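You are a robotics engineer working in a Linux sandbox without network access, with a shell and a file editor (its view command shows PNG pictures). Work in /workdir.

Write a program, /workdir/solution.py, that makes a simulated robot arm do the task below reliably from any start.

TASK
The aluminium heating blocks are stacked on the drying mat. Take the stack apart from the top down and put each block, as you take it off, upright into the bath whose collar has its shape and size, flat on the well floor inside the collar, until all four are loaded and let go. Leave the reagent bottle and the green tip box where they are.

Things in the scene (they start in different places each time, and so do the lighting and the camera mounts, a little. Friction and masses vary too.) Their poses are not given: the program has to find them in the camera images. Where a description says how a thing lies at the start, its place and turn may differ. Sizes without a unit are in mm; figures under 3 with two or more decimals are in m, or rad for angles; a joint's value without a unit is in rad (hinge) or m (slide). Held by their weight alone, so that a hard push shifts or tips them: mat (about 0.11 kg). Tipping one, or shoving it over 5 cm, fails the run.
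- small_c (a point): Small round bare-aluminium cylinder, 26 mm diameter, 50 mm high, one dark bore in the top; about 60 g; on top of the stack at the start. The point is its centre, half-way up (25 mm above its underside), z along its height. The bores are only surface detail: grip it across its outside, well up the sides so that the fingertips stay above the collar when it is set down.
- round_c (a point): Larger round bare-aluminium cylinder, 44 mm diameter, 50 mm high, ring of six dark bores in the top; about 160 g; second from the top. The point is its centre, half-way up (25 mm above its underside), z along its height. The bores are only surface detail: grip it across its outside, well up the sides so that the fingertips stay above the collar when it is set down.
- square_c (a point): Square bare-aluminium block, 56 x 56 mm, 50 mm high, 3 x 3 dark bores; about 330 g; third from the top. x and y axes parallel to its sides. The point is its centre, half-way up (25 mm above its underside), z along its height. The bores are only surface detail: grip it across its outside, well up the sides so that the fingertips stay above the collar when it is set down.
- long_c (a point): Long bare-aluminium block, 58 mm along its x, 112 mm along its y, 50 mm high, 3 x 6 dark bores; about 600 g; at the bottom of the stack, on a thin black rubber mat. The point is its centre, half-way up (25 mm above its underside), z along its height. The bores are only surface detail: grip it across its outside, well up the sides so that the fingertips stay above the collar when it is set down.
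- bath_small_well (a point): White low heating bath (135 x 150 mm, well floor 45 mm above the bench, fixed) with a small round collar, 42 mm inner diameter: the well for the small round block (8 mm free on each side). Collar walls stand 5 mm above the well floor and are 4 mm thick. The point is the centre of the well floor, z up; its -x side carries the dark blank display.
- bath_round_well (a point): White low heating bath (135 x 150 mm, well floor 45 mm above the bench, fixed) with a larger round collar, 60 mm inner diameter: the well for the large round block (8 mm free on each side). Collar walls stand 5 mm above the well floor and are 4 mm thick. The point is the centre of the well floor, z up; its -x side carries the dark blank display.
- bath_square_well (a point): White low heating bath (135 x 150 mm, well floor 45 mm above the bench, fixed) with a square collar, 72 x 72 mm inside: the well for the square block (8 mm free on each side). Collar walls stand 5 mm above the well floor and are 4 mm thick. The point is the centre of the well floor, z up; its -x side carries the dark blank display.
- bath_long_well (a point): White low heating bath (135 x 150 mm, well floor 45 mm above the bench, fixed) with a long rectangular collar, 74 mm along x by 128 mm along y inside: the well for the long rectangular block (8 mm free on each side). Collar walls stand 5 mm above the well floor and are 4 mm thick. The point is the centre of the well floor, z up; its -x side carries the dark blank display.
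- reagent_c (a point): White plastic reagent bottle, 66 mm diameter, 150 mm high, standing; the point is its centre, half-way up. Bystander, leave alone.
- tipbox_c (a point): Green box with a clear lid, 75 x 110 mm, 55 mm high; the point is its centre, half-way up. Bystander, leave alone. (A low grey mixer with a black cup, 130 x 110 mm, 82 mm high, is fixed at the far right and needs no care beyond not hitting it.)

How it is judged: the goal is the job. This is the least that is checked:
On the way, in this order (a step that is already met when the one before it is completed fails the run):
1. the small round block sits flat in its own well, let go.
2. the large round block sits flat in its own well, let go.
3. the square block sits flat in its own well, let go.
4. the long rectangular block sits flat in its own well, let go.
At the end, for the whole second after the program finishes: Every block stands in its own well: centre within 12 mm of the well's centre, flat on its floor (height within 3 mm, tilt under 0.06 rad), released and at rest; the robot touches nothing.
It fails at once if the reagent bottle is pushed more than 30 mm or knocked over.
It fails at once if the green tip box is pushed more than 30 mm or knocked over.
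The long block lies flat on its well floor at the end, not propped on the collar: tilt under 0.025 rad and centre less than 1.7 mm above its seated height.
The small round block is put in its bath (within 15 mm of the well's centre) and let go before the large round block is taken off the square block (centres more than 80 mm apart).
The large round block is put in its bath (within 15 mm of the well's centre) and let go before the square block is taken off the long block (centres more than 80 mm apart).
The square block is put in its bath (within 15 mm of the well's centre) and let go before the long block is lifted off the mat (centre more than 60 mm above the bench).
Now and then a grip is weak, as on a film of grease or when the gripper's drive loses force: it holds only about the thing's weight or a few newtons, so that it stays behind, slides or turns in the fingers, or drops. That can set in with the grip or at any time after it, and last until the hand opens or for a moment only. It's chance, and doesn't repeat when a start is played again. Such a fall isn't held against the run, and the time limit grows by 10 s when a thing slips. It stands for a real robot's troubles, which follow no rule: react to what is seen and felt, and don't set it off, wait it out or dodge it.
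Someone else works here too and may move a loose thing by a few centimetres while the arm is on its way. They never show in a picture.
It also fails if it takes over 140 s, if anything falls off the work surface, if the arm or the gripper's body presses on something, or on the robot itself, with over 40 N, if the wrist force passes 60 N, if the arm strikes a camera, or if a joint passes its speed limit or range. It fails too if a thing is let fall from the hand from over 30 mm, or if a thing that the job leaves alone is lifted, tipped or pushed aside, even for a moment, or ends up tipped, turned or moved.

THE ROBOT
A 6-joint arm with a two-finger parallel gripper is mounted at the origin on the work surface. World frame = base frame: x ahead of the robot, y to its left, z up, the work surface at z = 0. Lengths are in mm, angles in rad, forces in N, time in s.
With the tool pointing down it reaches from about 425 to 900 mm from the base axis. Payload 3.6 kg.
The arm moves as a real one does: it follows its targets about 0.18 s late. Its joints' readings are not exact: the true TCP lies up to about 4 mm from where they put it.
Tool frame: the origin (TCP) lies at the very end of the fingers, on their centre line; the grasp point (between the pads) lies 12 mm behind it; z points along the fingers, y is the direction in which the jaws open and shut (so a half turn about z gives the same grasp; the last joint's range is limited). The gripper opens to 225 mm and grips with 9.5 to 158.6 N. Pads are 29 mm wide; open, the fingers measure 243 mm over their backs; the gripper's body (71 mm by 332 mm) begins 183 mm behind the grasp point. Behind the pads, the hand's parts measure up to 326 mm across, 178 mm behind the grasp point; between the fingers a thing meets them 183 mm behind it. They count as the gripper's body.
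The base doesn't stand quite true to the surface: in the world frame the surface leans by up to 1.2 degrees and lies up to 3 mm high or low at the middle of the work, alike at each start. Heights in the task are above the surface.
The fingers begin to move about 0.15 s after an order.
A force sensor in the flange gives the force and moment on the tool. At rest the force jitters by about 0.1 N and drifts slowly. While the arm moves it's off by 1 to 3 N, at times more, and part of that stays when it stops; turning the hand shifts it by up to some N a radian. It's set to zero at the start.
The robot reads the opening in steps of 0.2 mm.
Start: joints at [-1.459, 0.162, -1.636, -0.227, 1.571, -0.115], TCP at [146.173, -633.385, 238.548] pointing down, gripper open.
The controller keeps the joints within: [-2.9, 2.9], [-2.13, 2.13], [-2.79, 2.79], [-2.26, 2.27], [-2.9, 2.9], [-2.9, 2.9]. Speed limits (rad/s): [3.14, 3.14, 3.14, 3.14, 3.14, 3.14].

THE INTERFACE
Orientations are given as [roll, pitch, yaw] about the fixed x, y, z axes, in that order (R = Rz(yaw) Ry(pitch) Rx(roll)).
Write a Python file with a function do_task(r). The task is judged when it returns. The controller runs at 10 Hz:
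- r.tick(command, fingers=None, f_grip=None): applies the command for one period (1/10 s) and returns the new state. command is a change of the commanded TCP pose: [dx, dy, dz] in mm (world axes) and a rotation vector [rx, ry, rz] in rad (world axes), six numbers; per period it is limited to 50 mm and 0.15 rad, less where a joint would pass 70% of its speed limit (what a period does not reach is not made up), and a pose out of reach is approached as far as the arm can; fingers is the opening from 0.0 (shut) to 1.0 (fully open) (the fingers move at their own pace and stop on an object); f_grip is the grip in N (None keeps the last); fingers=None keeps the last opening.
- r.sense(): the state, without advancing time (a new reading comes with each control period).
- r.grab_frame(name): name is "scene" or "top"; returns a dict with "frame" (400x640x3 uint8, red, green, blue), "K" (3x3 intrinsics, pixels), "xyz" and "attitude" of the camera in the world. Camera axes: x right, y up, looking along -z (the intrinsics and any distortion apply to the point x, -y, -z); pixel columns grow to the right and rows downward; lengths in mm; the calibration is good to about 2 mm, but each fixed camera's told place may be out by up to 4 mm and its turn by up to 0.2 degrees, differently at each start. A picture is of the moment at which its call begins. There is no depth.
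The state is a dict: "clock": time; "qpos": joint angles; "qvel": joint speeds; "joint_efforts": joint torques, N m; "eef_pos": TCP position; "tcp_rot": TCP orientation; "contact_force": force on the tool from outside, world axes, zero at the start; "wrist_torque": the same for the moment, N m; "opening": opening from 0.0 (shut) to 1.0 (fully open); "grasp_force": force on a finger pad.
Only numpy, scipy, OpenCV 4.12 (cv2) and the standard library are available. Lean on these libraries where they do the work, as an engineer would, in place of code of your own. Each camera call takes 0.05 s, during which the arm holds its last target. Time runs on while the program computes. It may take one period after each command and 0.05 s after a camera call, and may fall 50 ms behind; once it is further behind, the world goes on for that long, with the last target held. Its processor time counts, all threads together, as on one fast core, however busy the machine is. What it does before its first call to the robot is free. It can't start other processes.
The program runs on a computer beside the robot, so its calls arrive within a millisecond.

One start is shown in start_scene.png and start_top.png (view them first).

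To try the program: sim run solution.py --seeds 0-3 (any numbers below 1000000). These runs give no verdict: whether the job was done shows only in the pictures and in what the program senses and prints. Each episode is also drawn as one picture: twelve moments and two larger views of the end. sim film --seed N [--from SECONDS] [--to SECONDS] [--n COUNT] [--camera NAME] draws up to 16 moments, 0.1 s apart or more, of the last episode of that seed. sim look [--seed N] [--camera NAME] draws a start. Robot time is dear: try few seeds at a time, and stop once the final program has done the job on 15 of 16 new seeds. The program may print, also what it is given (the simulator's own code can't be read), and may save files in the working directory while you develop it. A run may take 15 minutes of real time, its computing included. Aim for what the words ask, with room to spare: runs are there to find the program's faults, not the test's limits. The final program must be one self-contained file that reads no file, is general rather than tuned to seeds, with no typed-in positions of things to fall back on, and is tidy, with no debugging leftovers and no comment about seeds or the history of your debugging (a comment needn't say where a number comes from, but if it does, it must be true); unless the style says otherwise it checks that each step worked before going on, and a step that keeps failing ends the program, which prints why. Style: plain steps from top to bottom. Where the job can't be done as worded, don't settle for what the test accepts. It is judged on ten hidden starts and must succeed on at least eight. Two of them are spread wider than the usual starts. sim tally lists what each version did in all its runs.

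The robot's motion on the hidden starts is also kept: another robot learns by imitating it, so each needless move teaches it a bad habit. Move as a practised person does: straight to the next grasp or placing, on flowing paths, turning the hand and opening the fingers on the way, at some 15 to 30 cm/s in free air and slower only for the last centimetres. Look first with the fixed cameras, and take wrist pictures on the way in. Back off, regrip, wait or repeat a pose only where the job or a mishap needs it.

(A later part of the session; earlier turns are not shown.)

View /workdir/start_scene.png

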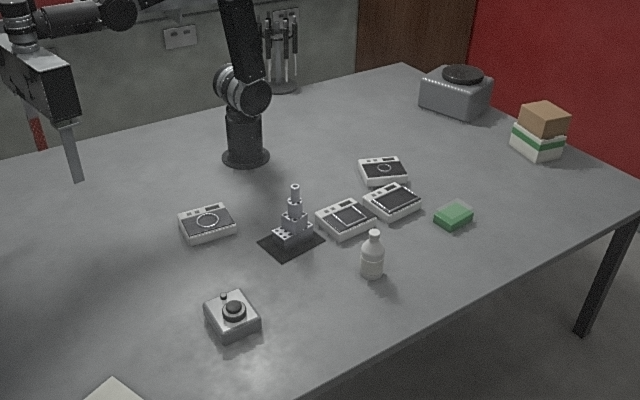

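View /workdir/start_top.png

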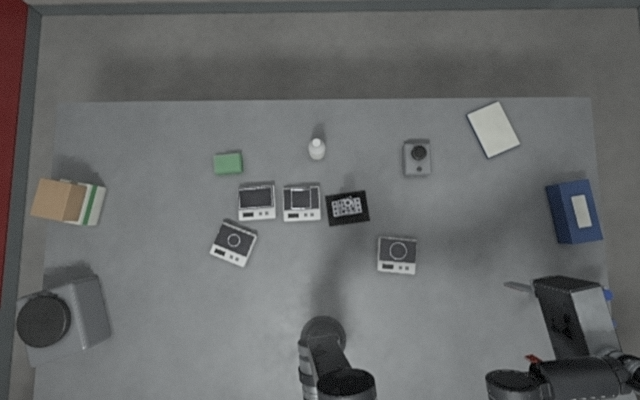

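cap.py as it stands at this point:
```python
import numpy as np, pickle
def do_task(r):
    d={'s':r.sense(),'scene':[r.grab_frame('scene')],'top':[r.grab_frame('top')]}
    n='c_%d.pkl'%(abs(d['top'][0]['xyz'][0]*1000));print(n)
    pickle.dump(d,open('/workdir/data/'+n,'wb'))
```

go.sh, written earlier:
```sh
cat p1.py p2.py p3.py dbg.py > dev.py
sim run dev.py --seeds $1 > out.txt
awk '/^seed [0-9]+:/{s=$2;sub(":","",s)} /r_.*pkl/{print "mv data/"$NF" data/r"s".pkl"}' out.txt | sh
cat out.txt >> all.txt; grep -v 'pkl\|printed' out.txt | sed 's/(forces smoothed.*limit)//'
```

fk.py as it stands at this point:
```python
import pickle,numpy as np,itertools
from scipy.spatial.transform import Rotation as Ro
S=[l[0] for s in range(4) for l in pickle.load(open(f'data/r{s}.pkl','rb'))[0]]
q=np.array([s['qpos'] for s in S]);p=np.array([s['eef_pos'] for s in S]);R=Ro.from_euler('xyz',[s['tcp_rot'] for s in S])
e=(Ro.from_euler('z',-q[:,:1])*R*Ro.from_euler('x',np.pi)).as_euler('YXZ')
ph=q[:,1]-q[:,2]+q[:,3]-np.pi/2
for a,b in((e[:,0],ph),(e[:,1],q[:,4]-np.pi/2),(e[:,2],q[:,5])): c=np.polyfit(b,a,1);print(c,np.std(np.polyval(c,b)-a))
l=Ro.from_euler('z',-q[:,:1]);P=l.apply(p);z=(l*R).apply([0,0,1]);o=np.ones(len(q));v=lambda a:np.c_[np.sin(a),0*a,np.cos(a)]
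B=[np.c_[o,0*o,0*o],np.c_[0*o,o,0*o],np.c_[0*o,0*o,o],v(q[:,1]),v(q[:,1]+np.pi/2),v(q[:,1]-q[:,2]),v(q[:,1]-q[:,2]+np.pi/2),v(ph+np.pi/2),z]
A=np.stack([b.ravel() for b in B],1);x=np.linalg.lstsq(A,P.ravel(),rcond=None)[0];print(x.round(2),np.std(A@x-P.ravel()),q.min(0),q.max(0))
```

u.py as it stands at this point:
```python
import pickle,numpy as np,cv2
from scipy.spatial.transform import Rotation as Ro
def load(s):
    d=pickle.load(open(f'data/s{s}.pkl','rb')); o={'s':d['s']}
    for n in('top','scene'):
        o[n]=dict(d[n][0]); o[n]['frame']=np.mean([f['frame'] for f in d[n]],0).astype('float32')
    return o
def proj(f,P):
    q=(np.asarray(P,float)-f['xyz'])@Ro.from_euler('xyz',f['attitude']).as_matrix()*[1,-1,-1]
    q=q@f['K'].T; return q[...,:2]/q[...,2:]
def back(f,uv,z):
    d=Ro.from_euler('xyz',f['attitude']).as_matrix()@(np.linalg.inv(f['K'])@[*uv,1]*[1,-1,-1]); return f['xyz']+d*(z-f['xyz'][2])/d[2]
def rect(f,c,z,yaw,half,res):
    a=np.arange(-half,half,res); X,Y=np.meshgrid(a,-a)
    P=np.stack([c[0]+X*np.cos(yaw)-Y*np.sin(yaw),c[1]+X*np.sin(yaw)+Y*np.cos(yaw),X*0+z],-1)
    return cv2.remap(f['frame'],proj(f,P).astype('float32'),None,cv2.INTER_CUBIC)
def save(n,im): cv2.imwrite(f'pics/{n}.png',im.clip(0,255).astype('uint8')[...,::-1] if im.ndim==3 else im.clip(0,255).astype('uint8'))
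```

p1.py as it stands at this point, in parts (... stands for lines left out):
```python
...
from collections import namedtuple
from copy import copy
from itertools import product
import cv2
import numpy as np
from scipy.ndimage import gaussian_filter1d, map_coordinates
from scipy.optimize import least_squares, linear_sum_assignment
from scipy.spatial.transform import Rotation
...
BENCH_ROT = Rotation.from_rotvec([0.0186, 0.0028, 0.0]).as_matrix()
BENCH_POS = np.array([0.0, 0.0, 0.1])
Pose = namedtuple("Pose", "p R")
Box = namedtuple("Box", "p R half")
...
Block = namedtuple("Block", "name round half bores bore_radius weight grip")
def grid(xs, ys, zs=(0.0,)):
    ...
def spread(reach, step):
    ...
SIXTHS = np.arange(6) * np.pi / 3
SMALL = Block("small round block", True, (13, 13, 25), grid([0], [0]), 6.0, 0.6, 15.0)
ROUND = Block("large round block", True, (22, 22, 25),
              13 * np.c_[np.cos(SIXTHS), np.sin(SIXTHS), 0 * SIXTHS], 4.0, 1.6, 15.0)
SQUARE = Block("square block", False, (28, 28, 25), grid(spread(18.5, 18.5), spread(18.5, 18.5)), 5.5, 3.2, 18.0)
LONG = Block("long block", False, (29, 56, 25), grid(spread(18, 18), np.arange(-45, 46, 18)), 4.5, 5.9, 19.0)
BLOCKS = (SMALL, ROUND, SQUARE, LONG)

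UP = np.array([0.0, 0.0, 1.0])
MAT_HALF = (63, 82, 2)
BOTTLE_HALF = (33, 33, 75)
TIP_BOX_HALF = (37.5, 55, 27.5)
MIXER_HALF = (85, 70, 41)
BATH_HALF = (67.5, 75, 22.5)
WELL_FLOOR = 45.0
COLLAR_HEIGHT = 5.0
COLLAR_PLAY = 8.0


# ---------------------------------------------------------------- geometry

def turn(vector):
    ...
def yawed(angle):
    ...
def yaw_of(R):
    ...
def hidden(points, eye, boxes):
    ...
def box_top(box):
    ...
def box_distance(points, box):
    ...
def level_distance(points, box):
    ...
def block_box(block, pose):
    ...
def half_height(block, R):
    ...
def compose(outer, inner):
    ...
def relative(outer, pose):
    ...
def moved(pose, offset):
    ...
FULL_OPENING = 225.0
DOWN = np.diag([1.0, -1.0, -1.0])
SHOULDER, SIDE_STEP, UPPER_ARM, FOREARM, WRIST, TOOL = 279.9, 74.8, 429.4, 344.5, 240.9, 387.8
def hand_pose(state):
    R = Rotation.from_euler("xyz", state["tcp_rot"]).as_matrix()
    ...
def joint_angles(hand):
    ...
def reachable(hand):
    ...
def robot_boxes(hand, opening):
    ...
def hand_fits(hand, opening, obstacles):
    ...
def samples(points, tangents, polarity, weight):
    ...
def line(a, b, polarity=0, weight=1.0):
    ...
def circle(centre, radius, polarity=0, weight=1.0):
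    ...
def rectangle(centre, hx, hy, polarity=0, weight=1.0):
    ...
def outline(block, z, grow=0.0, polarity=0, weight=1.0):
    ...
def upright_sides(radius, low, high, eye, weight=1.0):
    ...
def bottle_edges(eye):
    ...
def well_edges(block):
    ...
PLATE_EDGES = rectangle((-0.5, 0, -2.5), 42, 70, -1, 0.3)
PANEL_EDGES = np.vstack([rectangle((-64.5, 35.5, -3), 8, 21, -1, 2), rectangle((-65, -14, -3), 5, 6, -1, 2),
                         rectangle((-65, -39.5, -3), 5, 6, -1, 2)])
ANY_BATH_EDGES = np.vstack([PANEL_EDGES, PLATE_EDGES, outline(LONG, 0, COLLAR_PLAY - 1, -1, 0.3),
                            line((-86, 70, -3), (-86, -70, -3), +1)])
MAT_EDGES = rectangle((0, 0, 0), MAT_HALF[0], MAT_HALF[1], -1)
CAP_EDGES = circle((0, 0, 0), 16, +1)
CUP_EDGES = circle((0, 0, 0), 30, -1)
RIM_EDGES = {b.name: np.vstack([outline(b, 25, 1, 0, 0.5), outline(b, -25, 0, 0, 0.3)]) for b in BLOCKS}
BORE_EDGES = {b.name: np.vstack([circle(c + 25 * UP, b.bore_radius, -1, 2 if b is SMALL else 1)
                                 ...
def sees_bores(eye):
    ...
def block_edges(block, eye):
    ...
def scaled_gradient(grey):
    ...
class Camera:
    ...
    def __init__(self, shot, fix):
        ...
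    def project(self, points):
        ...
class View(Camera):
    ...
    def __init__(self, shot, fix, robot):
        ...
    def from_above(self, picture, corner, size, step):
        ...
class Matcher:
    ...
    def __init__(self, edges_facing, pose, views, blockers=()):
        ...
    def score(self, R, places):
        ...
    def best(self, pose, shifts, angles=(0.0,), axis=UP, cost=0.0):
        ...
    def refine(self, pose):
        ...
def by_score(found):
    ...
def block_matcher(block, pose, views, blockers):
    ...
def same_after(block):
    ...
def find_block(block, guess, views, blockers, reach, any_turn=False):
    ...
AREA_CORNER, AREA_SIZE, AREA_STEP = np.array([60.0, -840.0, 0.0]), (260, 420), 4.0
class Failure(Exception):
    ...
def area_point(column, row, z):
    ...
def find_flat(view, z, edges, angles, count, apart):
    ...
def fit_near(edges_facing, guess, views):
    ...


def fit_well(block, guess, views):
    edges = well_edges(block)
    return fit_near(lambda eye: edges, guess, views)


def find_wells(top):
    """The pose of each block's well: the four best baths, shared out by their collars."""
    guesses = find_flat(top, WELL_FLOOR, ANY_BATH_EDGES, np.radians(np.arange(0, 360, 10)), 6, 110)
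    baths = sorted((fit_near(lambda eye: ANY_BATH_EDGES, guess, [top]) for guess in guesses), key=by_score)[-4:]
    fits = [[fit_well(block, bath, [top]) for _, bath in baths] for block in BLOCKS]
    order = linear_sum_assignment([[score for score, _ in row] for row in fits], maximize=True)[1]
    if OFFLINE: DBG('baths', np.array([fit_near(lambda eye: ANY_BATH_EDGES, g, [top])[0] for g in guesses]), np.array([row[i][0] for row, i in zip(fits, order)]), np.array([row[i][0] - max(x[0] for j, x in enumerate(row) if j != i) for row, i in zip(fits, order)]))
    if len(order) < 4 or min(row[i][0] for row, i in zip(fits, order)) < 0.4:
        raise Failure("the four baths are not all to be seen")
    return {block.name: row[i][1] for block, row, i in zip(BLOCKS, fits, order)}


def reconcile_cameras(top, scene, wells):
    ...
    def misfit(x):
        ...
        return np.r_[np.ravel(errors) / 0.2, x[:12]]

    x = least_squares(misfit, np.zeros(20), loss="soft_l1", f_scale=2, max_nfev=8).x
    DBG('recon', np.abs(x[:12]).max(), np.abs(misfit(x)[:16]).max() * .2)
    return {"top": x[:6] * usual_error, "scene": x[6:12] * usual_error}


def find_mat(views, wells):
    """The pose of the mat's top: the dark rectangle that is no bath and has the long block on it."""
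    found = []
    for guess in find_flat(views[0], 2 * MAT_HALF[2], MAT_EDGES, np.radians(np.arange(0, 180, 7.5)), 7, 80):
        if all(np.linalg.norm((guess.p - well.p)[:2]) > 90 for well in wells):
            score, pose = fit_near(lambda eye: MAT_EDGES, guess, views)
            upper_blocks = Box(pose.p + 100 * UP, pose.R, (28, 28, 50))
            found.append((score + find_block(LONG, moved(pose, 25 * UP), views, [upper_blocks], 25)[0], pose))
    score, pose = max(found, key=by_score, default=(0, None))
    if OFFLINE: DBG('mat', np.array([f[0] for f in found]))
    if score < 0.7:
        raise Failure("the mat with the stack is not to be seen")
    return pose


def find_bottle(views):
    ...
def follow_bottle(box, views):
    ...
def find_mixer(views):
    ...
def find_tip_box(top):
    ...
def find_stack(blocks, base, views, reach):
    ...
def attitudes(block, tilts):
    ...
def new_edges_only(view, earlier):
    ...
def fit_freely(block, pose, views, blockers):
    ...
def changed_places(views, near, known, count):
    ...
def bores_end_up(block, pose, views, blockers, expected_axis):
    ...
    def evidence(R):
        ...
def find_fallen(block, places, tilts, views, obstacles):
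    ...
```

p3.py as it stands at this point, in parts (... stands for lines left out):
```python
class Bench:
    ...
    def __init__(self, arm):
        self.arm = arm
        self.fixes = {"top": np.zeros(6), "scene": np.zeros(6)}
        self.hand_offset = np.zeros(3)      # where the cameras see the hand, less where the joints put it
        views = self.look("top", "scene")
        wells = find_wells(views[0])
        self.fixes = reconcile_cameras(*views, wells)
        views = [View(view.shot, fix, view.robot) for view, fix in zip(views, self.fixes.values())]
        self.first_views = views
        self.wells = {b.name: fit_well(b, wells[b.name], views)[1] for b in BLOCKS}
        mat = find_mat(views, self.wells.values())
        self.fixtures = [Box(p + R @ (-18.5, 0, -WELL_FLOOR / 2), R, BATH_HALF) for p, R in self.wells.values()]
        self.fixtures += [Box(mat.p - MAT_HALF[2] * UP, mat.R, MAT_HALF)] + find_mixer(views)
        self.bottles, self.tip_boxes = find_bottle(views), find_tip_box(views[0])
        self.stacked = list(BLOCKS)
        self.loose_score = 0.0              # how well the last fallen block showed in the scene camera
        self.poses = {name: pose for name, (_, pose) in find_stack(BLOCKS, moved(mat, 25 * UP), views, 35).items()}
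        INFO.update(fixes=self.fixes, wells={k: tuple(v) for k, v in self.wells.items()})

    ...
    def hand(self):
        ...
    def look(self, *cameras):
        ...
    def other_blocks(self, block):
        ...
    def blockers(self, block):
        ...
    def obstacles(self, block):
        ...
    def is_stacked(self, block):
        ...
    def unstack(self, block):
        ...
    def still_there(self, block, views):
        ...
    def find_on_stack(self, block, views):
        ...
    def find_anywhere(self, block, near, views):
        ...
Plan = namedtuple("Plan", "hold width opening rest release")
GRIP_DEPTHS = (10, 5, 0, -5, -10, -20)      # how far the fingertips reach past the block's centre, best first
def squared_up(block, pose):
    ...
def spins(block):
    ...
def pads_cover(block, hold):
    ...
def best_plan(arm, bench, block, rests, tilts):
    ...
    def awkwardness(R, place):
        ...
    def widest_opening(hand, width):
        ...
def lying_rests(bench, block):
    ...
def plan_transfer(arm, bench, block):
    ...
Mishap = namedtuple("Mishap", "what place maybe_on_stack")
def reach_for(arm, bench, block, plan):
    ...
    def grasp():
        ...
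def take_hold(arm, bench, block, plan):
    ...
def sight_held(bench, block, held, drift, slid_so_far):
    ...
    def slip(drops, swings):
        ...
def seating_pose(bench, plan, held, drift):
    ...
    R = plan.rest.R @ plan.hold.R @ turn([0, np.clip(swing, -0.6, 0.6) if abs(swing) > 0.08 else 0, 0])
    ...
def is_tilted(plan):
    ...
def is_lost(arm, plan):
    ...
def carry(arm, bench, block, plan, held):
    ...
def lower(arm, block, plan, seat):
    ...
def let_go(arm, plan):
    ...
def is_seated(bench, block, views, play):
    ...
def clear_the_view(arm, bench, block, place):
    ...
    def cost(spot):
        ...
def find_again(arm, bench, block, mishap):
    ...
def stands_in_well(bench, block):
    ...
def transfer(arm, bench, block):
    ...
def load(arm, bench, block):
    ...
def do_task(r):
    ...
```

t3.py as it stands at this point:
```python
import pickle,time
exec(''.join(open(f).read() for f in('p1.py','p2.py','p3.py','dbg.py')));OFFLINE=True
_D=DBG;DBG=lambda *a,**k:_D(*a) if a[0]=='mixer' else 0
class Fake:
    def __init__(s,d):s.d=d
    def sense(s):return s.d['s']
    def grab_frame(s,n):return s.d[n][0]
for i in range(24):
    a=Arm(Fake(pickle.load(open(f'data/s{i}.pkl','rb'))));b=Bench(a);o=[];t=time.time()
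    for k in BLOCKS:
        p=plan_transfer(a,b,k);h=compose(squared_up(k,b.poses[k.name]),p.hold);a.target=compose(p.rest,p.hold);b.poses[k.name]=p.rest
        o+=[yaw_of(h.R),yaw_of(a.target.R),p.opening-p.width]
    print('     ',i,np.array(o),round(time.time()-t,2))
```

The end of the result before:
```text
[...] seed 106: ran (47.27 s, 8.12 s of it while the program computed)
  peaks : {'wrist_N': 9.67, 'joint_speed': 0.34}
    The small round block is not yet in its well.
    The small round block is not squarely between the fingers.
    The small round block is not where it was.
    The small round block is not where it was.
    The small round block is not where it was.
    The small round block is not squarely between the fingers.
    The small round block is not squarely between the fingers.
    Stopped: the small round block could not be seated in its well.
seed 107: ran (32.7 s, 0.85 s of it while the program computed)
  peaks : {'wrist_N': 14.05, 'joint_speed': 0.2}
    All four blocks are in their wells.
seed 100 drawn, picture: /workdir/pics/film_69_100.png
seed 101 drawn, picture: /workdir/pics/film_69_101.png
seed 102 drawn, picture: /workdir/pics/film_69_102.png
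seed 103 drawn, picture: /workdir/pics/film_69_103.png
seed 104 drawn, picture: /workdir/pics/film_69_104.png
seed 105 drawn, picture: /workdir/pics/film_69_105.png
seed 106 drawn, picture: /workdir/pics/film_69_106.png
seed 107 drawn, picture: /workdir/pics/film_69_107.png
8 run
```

```bash
cd /workdir; sim film --seed 106 --from 6 --to 13 --n 12; cp $(ls -t pics/part* | head -1) pics/b.png; sh go.sh 106
```

View /workdir/pics/film_69_106.png

```text
picture: /workdir/pics/part_2_106.png
seed 106: ran (57.14 s, 7.74 s of it while the program computed)
  peaks : {'wrist_N': 9.67, 'joint_speed': 0.34}
    recon 0.78 0.16
    10.27   touch [ 0.04 -0.26 -2.63] [-1.22 -0.72]
    10.47   SEATED? small round block 0.58 [-13.87  -0.61] 13.88
    The small round block is not yet in its well.
    13.37   ANYWHERE [[259.0, -294.0, 25.0], [295.0, -312.0, 70.0], [31.0, -300.0, 25.0], [649.0, 18.0, 25.0]] [0.42 0.46] [ 281.7  -289.5    73.09] [-0.31  0.24  0.92]
    16.75   trim [ 0.14 -0.24  0.03] [ 0. -0.  0.]
    18.05   BAD GRIP 0.39
    The small round block is not squarely between the fingers.
    21.15   ANYWHERE [[264.0, -296.0, 25.0], [300.0, -314.0, 70.0], [228.0, -278.0, 25.0], [648.0, 22.0, 25.0]] [0.42 0.51] [ 273.2  -303.1    71.74] [-0.    0.72  0.7 ]
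    24.74   trim [ 0.38 -0.26 -0.02] [0. 0. 0.]
    26.04   BAD GRIP 0.39
    The small round block is not squarely between the fingers.
    29.24   ANYWHERE [[261.0, -297.0, 25.0], [297.0, -315.0, 70.0], [297.0, -273.0, 70.0], [225.0, -279.0, 25.0]] [0.44 0.5 ] [ 273.1  -303.1    71.74] [-0.    0.72  0.7 ]
    The small round block is not where it was.
    31.75   ANYWHERE [[261.0, -297.0, 25.0], [297.0, -315.0, 70.0], [297.0, -273.0, 70.0], [651.0, 21.0, 25.0]] [0.42 0.49] [ 273.2  -303.1    71.74] [-0.    0.72  0.7 ]
    34.85   trim [-0.12 -0.27  0.46] [-0. -0. -0.]
    36.15   BAD GRIP 0.39
    The small round block is not squarely between the fingers.
    39.35   ANYWHERE [[261.0, -297.0, 25.0], [297.0, -315.0, 70.0], [297.0, -273.0, 70.0], [45.0, -297.0, 25.0]] [0.42 0.5 ] [ 273.1  -303.1    71.74] [-0.    0.72  0.7 ]
    42.52   trim [ 0.24 -0.29  0.23] [0. 0. 0.]
    43.83   BAD GRIP 0.39
    The small round block is not squarely between the fingers.
    47.02   ANYWHERE [[261.0, -297.0, 25.0], [297.0, -315.0, 70.0], [225.0, -279.0, 25.0], [297.0, -273.0, 70.0]] [0.44 0.5 ] [ 273.5  -303.1    71.74] [-0.    0.72  0.7 ]
    50.28   trim [ 0.44 -0.23  0.26] [0. 0. 0.]
    51.58   BAD GRIP 0.39
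    The small round block is not squarely between the fingers.
    54.78   ANYWHERE [[261.0, -297.0, 25.0], [297.0, -315.0, 70.0], [297.0, -273.0, 70.0], [225.0, -279.0, 25.0]] [0.43 0.49] [ 273.4  -303.1    71.74] [-0.    0.72  0.7 ]
    Stopped: the small round block could not be seated in its well.
seed 106 drawn, picture: /workdir/pics/film_70_106.png
1 run
```

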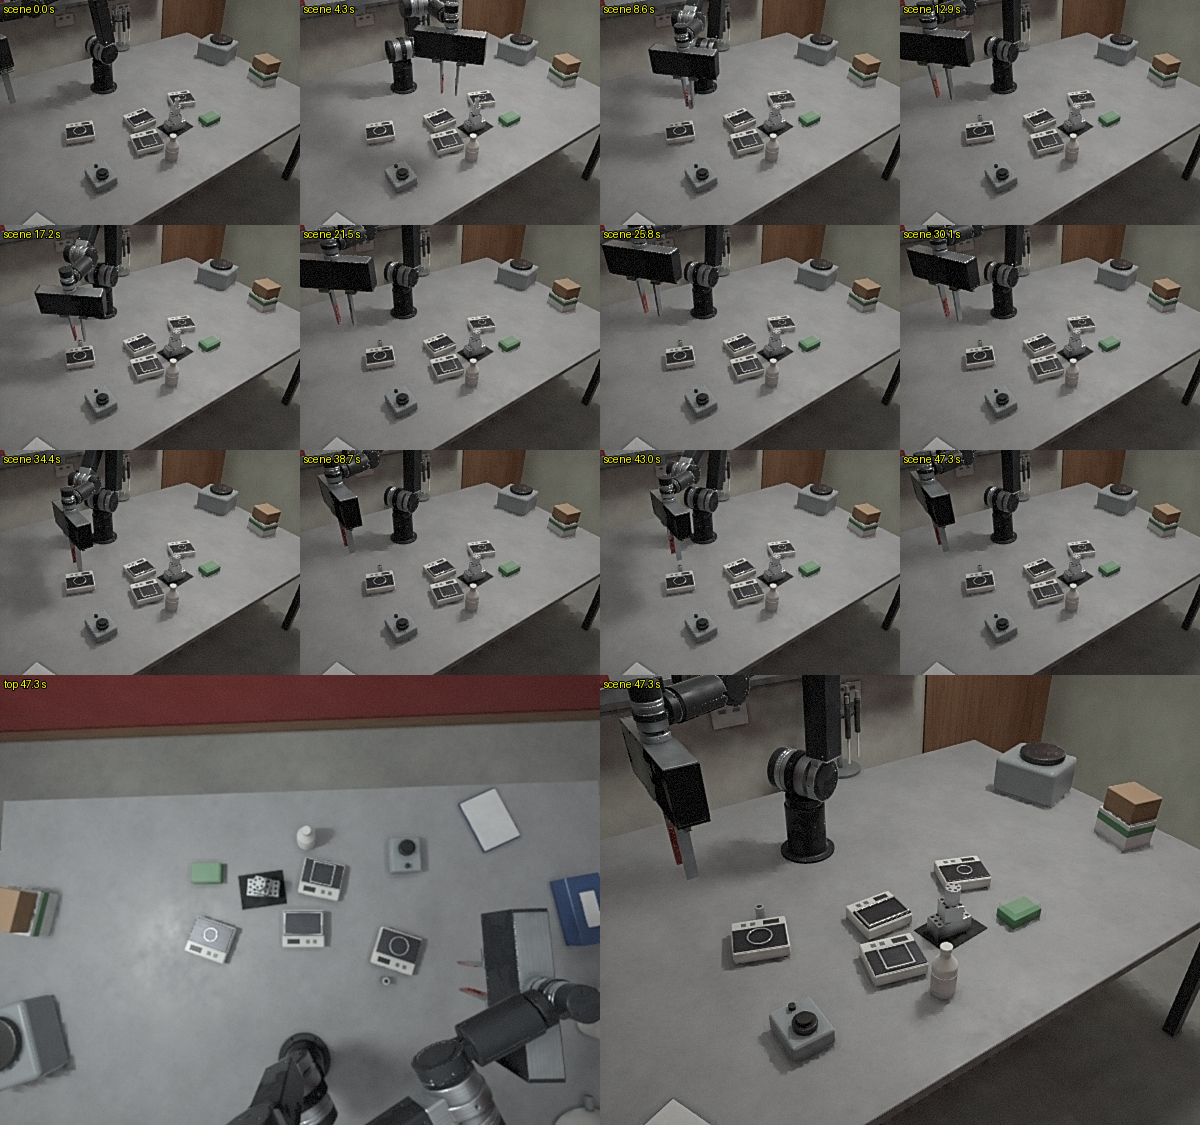

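```bash
cd /workdir; sim run cap.py --seeds 30-79 | awk '/^seed .*ran/{s=$2;sub(":","",s)} /c_.*pkl/{print "mv data/"$NF" data/s"s".pkl"}' | sh
python3 -c "
import pickle
for s in(106,24,25,26,27,28,29):
    P=pickle.load(open(f'data/r{s}.pkl','rb'))[1];pickle.dump({'s':P[0][2],'top':[P[0][1]],'scene':[P[1][1]]},open(f'data/s{s}.pkl','wb'))"
cat > ed.py <<'E'
exec(open('edlib.py').read())
between("def find_wells","def find_mat",'''def find_wells(views):
    """For each block, (score, pose) of its well as each camera sees it.

    Glare can wash a bath out in one camera, so both are searched and both have a vote.
    """
    def middle(pose):
        return pose.p + pose.R @ BATH_MIDDLE

    def votes(fits):
        return np.mean([score for score, _ in fits])

    guesses = []
    for view in views:
        for guess in find_flat(view, WELL_FLOOR, ANY_BATH_EDGES, np.radians(np.arange(0, 360, 12)), 6, 110):
            if all(np.linalg.norm(middle(guess) - middle(other)) > 12 or guess.R[0] @ other.R[0] < 0.9
                   for other in guesses):
                guesses.append(guess)
    candidates = []
    for guess in guesses:
        seen = [fit_near(lambda eye: ANY_BATH_EDGES, guess, [view])[1] for view in views]
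        panel = [Matcher(lambda eye: PANEL_EDGES, pose, [view]).refine(pose) for view, pose in zip(views, seen)]
        candidates.append((votes(panel), max(panel, key=by_score)[1]))
    baths = []
    for _, pose in sorted(candidates, key=by_score, reverse=True):
        if len(baths) < 4 and all(np.linalg.norm(middle(pose) - middle(other)) > 120 for other in baths):
            baths.append(pose)

    fits = [[[fit_well(block, bath, [view]) for view in views] for bath in baths] for block in BLOCKS]
    order = linear_sum_assignment([[votes(pair) for pair in row] for row in fits], maximize=True)[1]
    wells = [row[i] for row, i in zip(fits, order)]
    if OFFLINE: DBG('baths', np.sort([c[0] for c in candidates])[::-1][3:6], np.min([[f[0] for f in w] for w in wells], 0), min(votes(row[i]) - max(votes(x) for j, x in enumerate(row) if j != i) for row, i in zip(fits, order)))
    if len(wells) < 4 or min(map(votes, wells)) < 0.5:
        raise Failure("the four baths are not all to be seen")
    return wells


def reconcile_cameras(views, wells):
    """The least corrections to the two told camera poses that make them agree on the wells."""
    places = np.array([[pose.p for _, pose in well] for well in wells])
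    pixels = [view.project(places[:, i]) for i, view in enumerate(views)]
    pixel_error = np.array([[0.2 if min(well, key=by_score)[0] > 0.55 else 1.0] for well in wells])
    usual_error = np.array([2.0, 2.0, 2.0, 0.0017, 0.0017, 0.0017])

    def misfit(x):
        points = places[:, 0] + np.c_[x[12:].reshape(4, 2), np.zeros(4)]
        errors = [(Camera(view.shot, fix * usual_error).project(points) - seen) / pixel_error
                  for view, fix, seen in zip(views, x[:12].reshape(2, 6), pixels)]
        return np.r_[np.ravel(errors), x[:12]]

    x = least_squares(misfit, np.zeros(20), loss="soft_l1", f_scale=2, max_nfev=12).x
    DBG('recon', np.abs(x[:12]).max(), np.abs(misfit(x)[:16]).max() * .2)
    return {"top": x[:6] * usual_error, "scene": x[6:12] * usual_error}


''')
rep("BATH_HALF = (67.5, 75, 22.5)","BATH_HALF = (67.5, 75, 22.5)\nBATH_MIDDLE = (-18.5, 0, -22.5)     # from the centre of its well")
open('p1.py','w').write(s);s=open('p3.py').read()
rep("find_wells(views[0])","find_wells(views)");rep("reconcile_cameras(*views, wells)","reconcile_cameras(views, wells)")
rep("{b.name: fit_well(b, wells[b.name], views)[1] for b in BLOCKS}","{b.name: fit_well(b, max(well, key=by_score)[1], views)[1] for b, well in zip(BLOCKS, wells)}")
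rep("(-18.5, 0, -WELL_FLOOR / 2)","BATH_MIDDLE")
open('p3.py','w').write(s)
E
python3 ed.py; cat > t3.py <<'E'
import pickle,time,sys
exec(''.join(open(f).read() for f in('p1.py','p2.py','p3.py')));OFFLINE=True;INFO={};O=[]
np.set_printoptions(precision=2,suppress=True,linewidth=200)
def DBG(*a,**k):
    if a[0]=='mat':a=('mat',np.sort(a[1])[::-1][:2])
    if a[0]!='mixer':O.extend(round(float(x),2) if isinstance(x,float) else x for x in a)
class Fake:
    def __init__(s,d):s.d=d
    def sense(s):return s.d['s']
    def grab_frame(s,n):return s.d[n][0]
for i in map(int,sys.argv[1:]):
  O.clear();t=time.process_time()
  try:
    a=Arm(Fake(pickle.load(open(f'data/s{i}.pkl','rb'))));b=Bench(a);o=[];t=time.process_time()-t
    O+=['blk',np.array([block_matcher(k,b.poses[k.name],b.first_views,b.blockers(k)).refine(b.poses[k.name])[0] for k in BLOCKS]),round(abs(np.diff([p.p[:2] for p in b.poses.values()],axis=0)).max(),1),len(b.bottles+b.tip_boxes+b.fixtures)]
    for k in BLOCKS:
        p=plan_transfer(a,b,k);a.target=compose(p.rest,p.hold);b.poses[k.name]=p.rest;o+=[p.opening-p.width-100*is_tilted(p)]
    O+=[round(min(o)),round(t,1)]
  except Failure as e:O.append(e)
  print(i,*O,flush=True)
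E
(seq 0 79; echo 106) | OPENBLAS_NUM_THREADS=1 xargs -P4 -n21 python3 t3.py | sort -n
```

```text
0 baths [0.98 0.98 0.75] [1.   0.83] 0.23 recon 1.72 0.11 mat [1.61 0.69] blk [0.71 0.36 0.46 0.73] 4.5 8 40 1.3
1 baths [0.99 0.99 0.99] [0.96 0.69] 0.22 recon 0.73 0.11 mat [1.25 0.63] blk [0.76 0.46 0.47 0.67] 2.7 8 40 1.2
2 baths [0.97 0.74 0.73] [0.97 0.92] 0.21 recon 0.55 0.06 mat [1.41 0.77] blk [0.68 0.42 0.48 0.62] 3.0 8 40 1.1
3 baths [0.91 0.73 0.72] [0.98 0.81] 0.23 recon 0.5 0.09 mat [1.49 0.79] blk [0.68 0.55 0.53 0.67] 3.4 8 40 1.1
4 baths [0.96 0.75 0.71] [0.98 0.88] 0.19 recon 1.12 0.12 mat [1.59 0.65] blk [0.7  0.36 0.54 0.71] 3.5 8 40 1.1
5 baths [0.94 0.73 0.65] [0.95 0.81] 0.26 recon 0.9 0.08 mat [1.58 0.68] blk [0.72 0.33 0.43 0.7 ] 4.1 8 40 1.1
6 baths [0.98 0.76 0.75] [0.99 0.78] 0.21 recon 0.28 0.03 mat [1.61 0.74] blk [0.68 0.4  0.52 0.68] 3.1 8 40 1.2
7 baths [0.95 0.74 0.73] [0.99 0.91] 0.16 recon 0.71 0.14 mat [1.49 0.89] blk [0.67 0.5  0.54 0.72] 3.4 8 40 1.2
8 baths [0.99 0.97 0.97] [0.98 0.88] 0.27 recon 1.2 0.12 mat [1.43 0.82] blk [0.68 0.47 0.49 0.67] 3.0 8 40 1.2
9 baths [0.93 0.74 0.72] [0.8  0.83] 0.05 recon 0.84 0.09 mat [1.44 0.72] blk [0.68 0.38 0.43 0.71] 4.7 8 40 1.1
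10 baths [0.94 0.94 0.76] [0.97 0.73] 0.2 recon 0.62 0.1 mat [1.46 0.7 ] blk [0.76 0.54 0.58 0.69] 2.9 8 40 1.1
11 baths [1.   0.77 0.76] [0.99 0.92] 0.21 recon 0.31 0.08 mat [1.68 0.69] blk [0.63 0.52 0.55 0.69] 3.6 8 40 1.1
12 baths [1.01 0.99 0.99] [0.98 0.94] 0.19 recon 1.16 0.08 mat [1.55 0.83] blk [0.62 0.27 0.5  0.72] 5.6 8 40 1.2
13 baths [0.99 0.75 0.72] [0.96 0.97] 0.25 recon 0.74 0.1 mat [1.36 0.71] blk [0.64 0.41 0.49 0.62] 4.1 8 40 1.1
14 baths [0.93 0.73 0.64] [0.99 0.75] 0.18 recon 0.49 0.16 mat [1.44 0.72] blk [0.66 0.44 0.55 0.69] 3.5 8 40 1.1
15 baths [0.98 0.9  0.74] [0.96 0.88] 0.13 recon 0.43 0.12 mat [1.6  0.54] blk [0.64 0.31 0.49 0.74] 2.8 8 40 1.1
16 baths [0.99 0.89 0.89] [1.   0.89] 0.12 recon 1.11 0.16 mat [1.44 0.66] blk [0.72 0.44 0.52 0.66] 5.0 8 40 1.1
17 baths [0.99 0.99 0.99] [0.98 0.89] 0.14 recon 1.13 0.08 mat [1.65 0.8 ] blk [0.77 0.51 0.51 0.78] 3.0 8 40 1.2
18 baths [0.96 0.94 0.75] [0.99 0.78] 0.2 recon 0.66 0.06 mat [1.31 0.66] blk [0.66 0.49 0.5  0.68] 4.5 8 40 1.1
19 baths [0.96 0.75 0.71] [0.98 0.91] 0.23 recon 1.07 0.13 mat [1.47 0.69] blk [0.81 0.46 0.6  0.68] 3.9 8 40 1.1
20 baths [0.95 0.95 0.76] [0.99 0.92] 0.17 recon 0.59 0.15 mat [1.65 0.77] blk [0.67 0.31 0.41 0.76] 2.5 8 40 1.1
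21 baths [0.95 0.74 0.7 ] [0.97 0.8 ] 0.18 recon 0.72 0.09 mat [1.58 0.87] blk [0.71 0.32 0.47 0.69] 2.2 8 40 1.2
22 baths [0.97 0.74 0.72] [0.99 0.92] 0.21 recon 0.63 0.07 mat [1.59 0.68] blk [0.71 0.45 0.54 0.72] 3.5 8 40 1.1
23 baths [0.96 0.73 0.72] [0.99 0.88] 0.24 recon 0.68 0.12 mat [1.51 0.81] blk [0.64 0.41 0.56 0.71] 2.4 8 40 1.1
24 baths [0.99 0.97 0.97] [0.95 0.79] 0.24 recon 1.48 0.09 mat [1.42 0.78] blk [0.71 0.36 0.5  0.7 ] 4.3 8 40 1.2
25 baths [0.94 0.7  0.69] [0.95 0.88] 0.22 recon 0.62 0.14 mat [1.48 0.51] blk [0.7  0.42 0.51 0.68] 3.1 8 40 1.1
26 baths [0.99 0.9  0.76] [0.98 0.85] 0.19 recon 0.94 0.12 mat [1.5 0.7] blk [0.73 0.31 0.51 0.72] 6.4 8 40 1.1
27 baths [0.98 0.96 0.71] [0.97 0.87] 0.16 recon 0.59 0.12 mat [1.5  0.74] blk [0.71 0.43 0.51 0.65] 3.9 8 40 1.1
28 baths [0.95 0.72 0.71] [0.98 0.9 ] 0.23 recon 0.76 0.08 mat [1.65 0.78] blk [0.66 0.19 0.47 0.78] 6.1 8 40 1.1
29 baths [0.97 0.97 0.94] [0.98 0.87] 0.21 recon 0.65 0.09 mat [1.67 0.76] blk [0.7  0.4  0.46 0.76] 4.5 8 40 1.1
30 baths [0.98 0.95 0.74] [0.95 0.89] 0.26 recon 1.02 0.12 mat [1.55 0.74] blk [0.6  0.29 0.54 0.77] 4.4 8 40 1.1
31 baths [0.97 0.75 0.75] [1.   0.91] 0.26 recon 1.13 0.07 mat [1.64 0.36] blk [0.75 0.54 0.55 0.73] 2.0 8 40 1.1
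32 baths [0.96 0.75 0.7 ] [0.89 0.88] 0.26 recon 0.68 0.11 mat [1.75 0.78] blk [0.72 0.39 0.56 0.78] 4.0 8 40 1.1
33 baths [0.94 0.75 0.74] [1.   0.61] 0.18 recon 0.36 0.11 mat [1.46 0.6 ] blk [0.77 0.46 0.56 0.74] 2.0 8 40 1.1
34 baths [0.96 0.73 0.72] [0.98 0.81] 0.22 recon 0.39 0.03 mat [1.65 0.83] blk [0.61 0.12 0.54 0.76] 2.7 8 40 1.1
35 baths [0.96 0.94 0.65] [1.   0.88] 0.21 recon 0.95 0.08 mat [1.63 0.7 ] blk [0.66 0.42 0.54 0.77] 3.0 8 40 1.1
36 baths [0.98 0.98 0.72] [0.99 0.91] 0.22 recon 0.85 0.12 mat [1.51 0.72] blk [0.69 0.4  0.45 0.72] 6.1 8 40 1.1
37 baths [0.96 0.96 0.75] [0.9  0.93] 0.12 recon 1.1 0.08 mat [1.49 0.81] blk [0.74 0.32 0.47 0.76] 4.1 8 40 1.1
38 baths [0.92 0.74 0.64] [0.93 0.85] 0.19 recon 1.35 0.12 mat [1.7  0.77] blk [0.61 0.33 0.47 0.75] 4.8 8 40 1.1
39 baths [0.98 0.96 0.74] [0.97 0.89] 0.25 recon 0.82 0.1 mat [1.42 0.53] blk [0.62 0.29 0.55 0.7 ] 4.3 8 40 1.1
40 baths [0.99 0.94 0.75] [0.92 0.83] 0.21 recon 1.92 0.23 mat [1.68 0.72] blk [0.67 0.28 0.47 0.75] 3.3 8 40 1.1
41 baths [0.96 0.73 0.73] [0.98 0.98] 0.21 recon 0.66 0.11 mat [1.56 0.76] blk [0.63 0.39 0.48 0.79] 2.7 8 40 1.1
42 baths [0.96 0.74 0.72] [0.98 0.81] 0.19 recon 0.17 0.11 mat [1.54 0.89] blk [0.66 0.4  0.51 0.67] 4.7 8 40 1.2
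43 baths [0.94 0.74 0.65] [0.98 0.84] 0.27 recon 0.98 0.07 mat [1.52 0.67] blk [0.81 0.47 0.55 0.78] 3.0 8 40 1.1
44 baths [0.94 0.74 0.71] [0.97 0.88] 0.18 recon 0.71 0.13 mat [1.58 0.87] blk [0.62 0.27 0.55 0.7 ] 3.8 8 40 1.2
45 baths [0.97 0.96 0.75] [0.99 0.53] 0.13 recon 1.06 0.08 mat [1.5  0.69] blk [0.74 0.46 0.43 0.7 ] 4.0 8 40 1.2
46 baths [0.88 0.76 0.72] [0.99 0.71] 0.18 recon 0.43 0.08 mat [1.45 0.72] blk [0.72 0.44 0.52 0.74] 3.9 8 40 1.1
47 baths [0.95 0.75 0.7 ] [1.   0.82] 0.21 recon 1.33 0.07 mat [1.66 0.63] blk [0.59 0.39 0.41 0.76] 4.9 8 40 1.1
48 baths [0.9  0.74 0.74] [0.97 0.85] 0.21 recon 0.61 0.11 mat [1.6  0.88] blk [0.63 0.43 0.48 0.72] 5.0 8 40 1.1
49 baths [0.93 0.72 0.7 ] [0.99 0.79] 0.23 recon 0.59 0.1 mat [1.57 0.76] blk [0.57 0.35 0.4  0.76] 4.3 8 40 1.1
50 baths [0.97 0.75 0.74] [0.99 0.83] 0.2 recon 0.7 0.1 mat [1.61 0.82] blk [0.66 0.43 0.45 0.76] 3.8 8 40 1.1
51 baths [0.98 0.96 0.96] [0.97 0.75] 0.21 recon 1.95 0.09 mat [1.48 0.79] blk [0.72 0.41 0.5  0.72] 4.5 8 40 1.1
52 baths [0.98 0.73 0.73] [0.96 0.86] 0.26 recon 0.71 0.12 mat [1.52 0.8 ] blk [0.65 0.36 0.5  0.62] 4.5 8 40 1.1
53 baths [0.95 0.74 0.71] [0.97 0.89] 0.21 recon 1.35 0.08 mat [1.65 0.76] blk [0.66 0.42 0.41 0.83] 4.3 8 40 1.1
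54 baths [0.95 0.75 0.73] [0.97 0.82] 0.26 recon 1.79 0.17 mat [1.47 0.81] blk [0.77 0.37 0.42 0.76] 5.5 8 40 1.1
55 baths [0.95 0.92 0.73] [0.98 0.66] 0.19 recon 0.66 0.22 mat [1.32 0.69] blk [0.71 0.42 0.47 0.68] 2.5 8 40 1.2
56 baths [0.95 0.74 0.74] [0.97 0.72] 0.23 recon 1.07 0.09 mat [1.5  0.67] blk [0.78 0.55 0.55 0.71] 2.9 8 40 1.1
57 baths [0.93 0.75 0.75] [0.99 0.67] 0.14 recon 0.57 0.09 mat [1.45 0.73] blk [0.56 0.37 0.48 0.58] 4.4 8 40 1.1
58 baths [0.97 0.74 0.71] [0.99 0.83] 0.26 recon 0.77 0.11 mat [1.53 0.77] blk [0.78 0.51 0.47 0.75] 4.2 8 40 1.2
59 baths [0.94 0.73 0.71] [0.98 0.85] 0.25 recon 0.9 0.1 mat [1.54 0.8 ] blk [0.66 0.38 0.47 0.67] 5.9 8 40 1.2
60 baths [0.98 0.75 0.72] [0.96 0.88] 0.19 recon 0.67 0.1 mat [1.52 0.88] blk [0.63 0.39 0.52 0.68] 4.3 8 40 1.1
61 baths [0.95 0.72 0.68] [0.98 0.92] 0.18 recon 1.04 0.09 mat [1.43 0.96] blk [0.71 0.43 0.48 0.7 ] 3.7 8 40 1.1
62 baths [0.97 0.97 0.96] [0.98 0.75] 0.23 recon 1.06 0.06 mat [1.56 0.73] blk [0.72 0.41 0.48 0.73] 4.3 8 40 1.2
63 baths [0.99 0.97 0.97] [0.96 0.82] 0.22 recon 1.71 0.06 mat [1.56 0.73] blk [0.66 0.4  0.41 0.69] 2.3 8 40 1.3
64 baths [0.98 0.98 0.95] [0.97 0.63] 0.2 recon 1.08 0.14 mat [1.33 0.69] blk [0.72 0.51 0.42 0.69] 4.6 8 40 1.2
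65 baths [0.91 0.69 0.68] [0.98 0.76] 0.23 recon 0.73 0.13 mat [1.41 0.76] blk [0.6  0.38 0.52 0.67] 5.8 8 40 1.1
66 baths [0.95 0.74 0.72] [0.99 0.84] 0.19 recon 0.71 0.12 mat [1.58 0.68] blk [0.74 0.35 0.54 0.69] 3.0 8 40 1.1
67 baths [0.99 0.95 0.93] [0.7  0.62] 0.09 recon 1.76 0.08 mat [1.55 0.75] blk [0.77 0.34 0.48 0.75] 3.3 8 40 1.2
68 baths [0.97 0.75 0.73] [0.98 0.96] 0.18 recon 0.52 0.07 mat [1.45 0.61] blk [0.75 0.46 0.56 0.69] 3.7 8 40 1.1
69 baths [0.97 0.73 0.73] [0.9  0.96] 0.25 recon 1.1 0.09 mat [1.42 0.72] blk [0.72 0.4  0.5  0.67] 1.9 8 40 1.1
70 baths [0.94 0.73 0.7 ] [0.69 0.86] 0.11 recon 0.87 0.15 mat [1.65 0.79] blk [0.66 0.32 0.52 0.74] 5.6 8 40 1.1
71 baths [0.99 0.98 0.98] [0.95 0.85] 0.18 recon 1.38 0.13 mat [1.5  0.72] blk [0.66 0.41 0.51 0.75] 3.0 8 40 1.1
72 baths [0.96 0.73 0.7 ] [0.97 0.93] 0.26 recon 1.3 0.17 mat [1.35 0.87] blk [0.6  0.4  0.47 0.65] 6.1 8 40 1.1
73 baths [0.97 0.74 0.71] [0.95 0.94] 0.23 recon 0.8 0.11 mat [1.51 0.86] blk [0.7  0.43 0.46 0.7 ] 4.0 8 40 1.2
74 baths [0.99 0.97 0.96] [0.95 0.86] 0.23 recon 0.87 0.12 mat [1.65 0.61] blk [0.74 0.34 0.54 0.75] 4.7 8 40 1.2
75 baths [0.97 0.73 0.73] [0.97 0.9 ] 0.24 recon 0.67 0.1 mat [1.32 0.73] blk [0.7  0.31 0.41 0.6 ] 4.9 8 40 1.1
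76 baths [0.98 0.75 0.75] [0.99 0.88] 0.28 recon 0.66 0.09 mat [1.34 0.88] blk [0.68 0.46 0.51 0.65] 3.5 8 40 1.2
77 baths [0.86 0.74 0.69] [0.76 0.81] 0.16 recon 0.89 0.1 mat [1.55 0.61] blk [0.72 0.28 0.46 0.74] 3.7 8 40 1.2
78 baths [0.95 0.95 0.75] [0.97 0.79] 0.22 recon 1.48 0.05 mat [1.64 0.9 ] blk [0.62 0.39 0.45 0.72] 4.5 8 40 1.2
79 baths [0.99 0.97 0.97] [0.99 0.81] 0.23 recon 1.73 0.07 mat [1.52 0.87] blk [0.6  0.28 0.49 0.72] 3.9 8 40 1.2
106 baths [0.94 0.76 0.74] [0.82 0.83] 0.18 recon 0.67 0.12 mat [1.49 0.64] blk [0.73 0.42 0.5  0.71] 3.4 8 40 1.1
```

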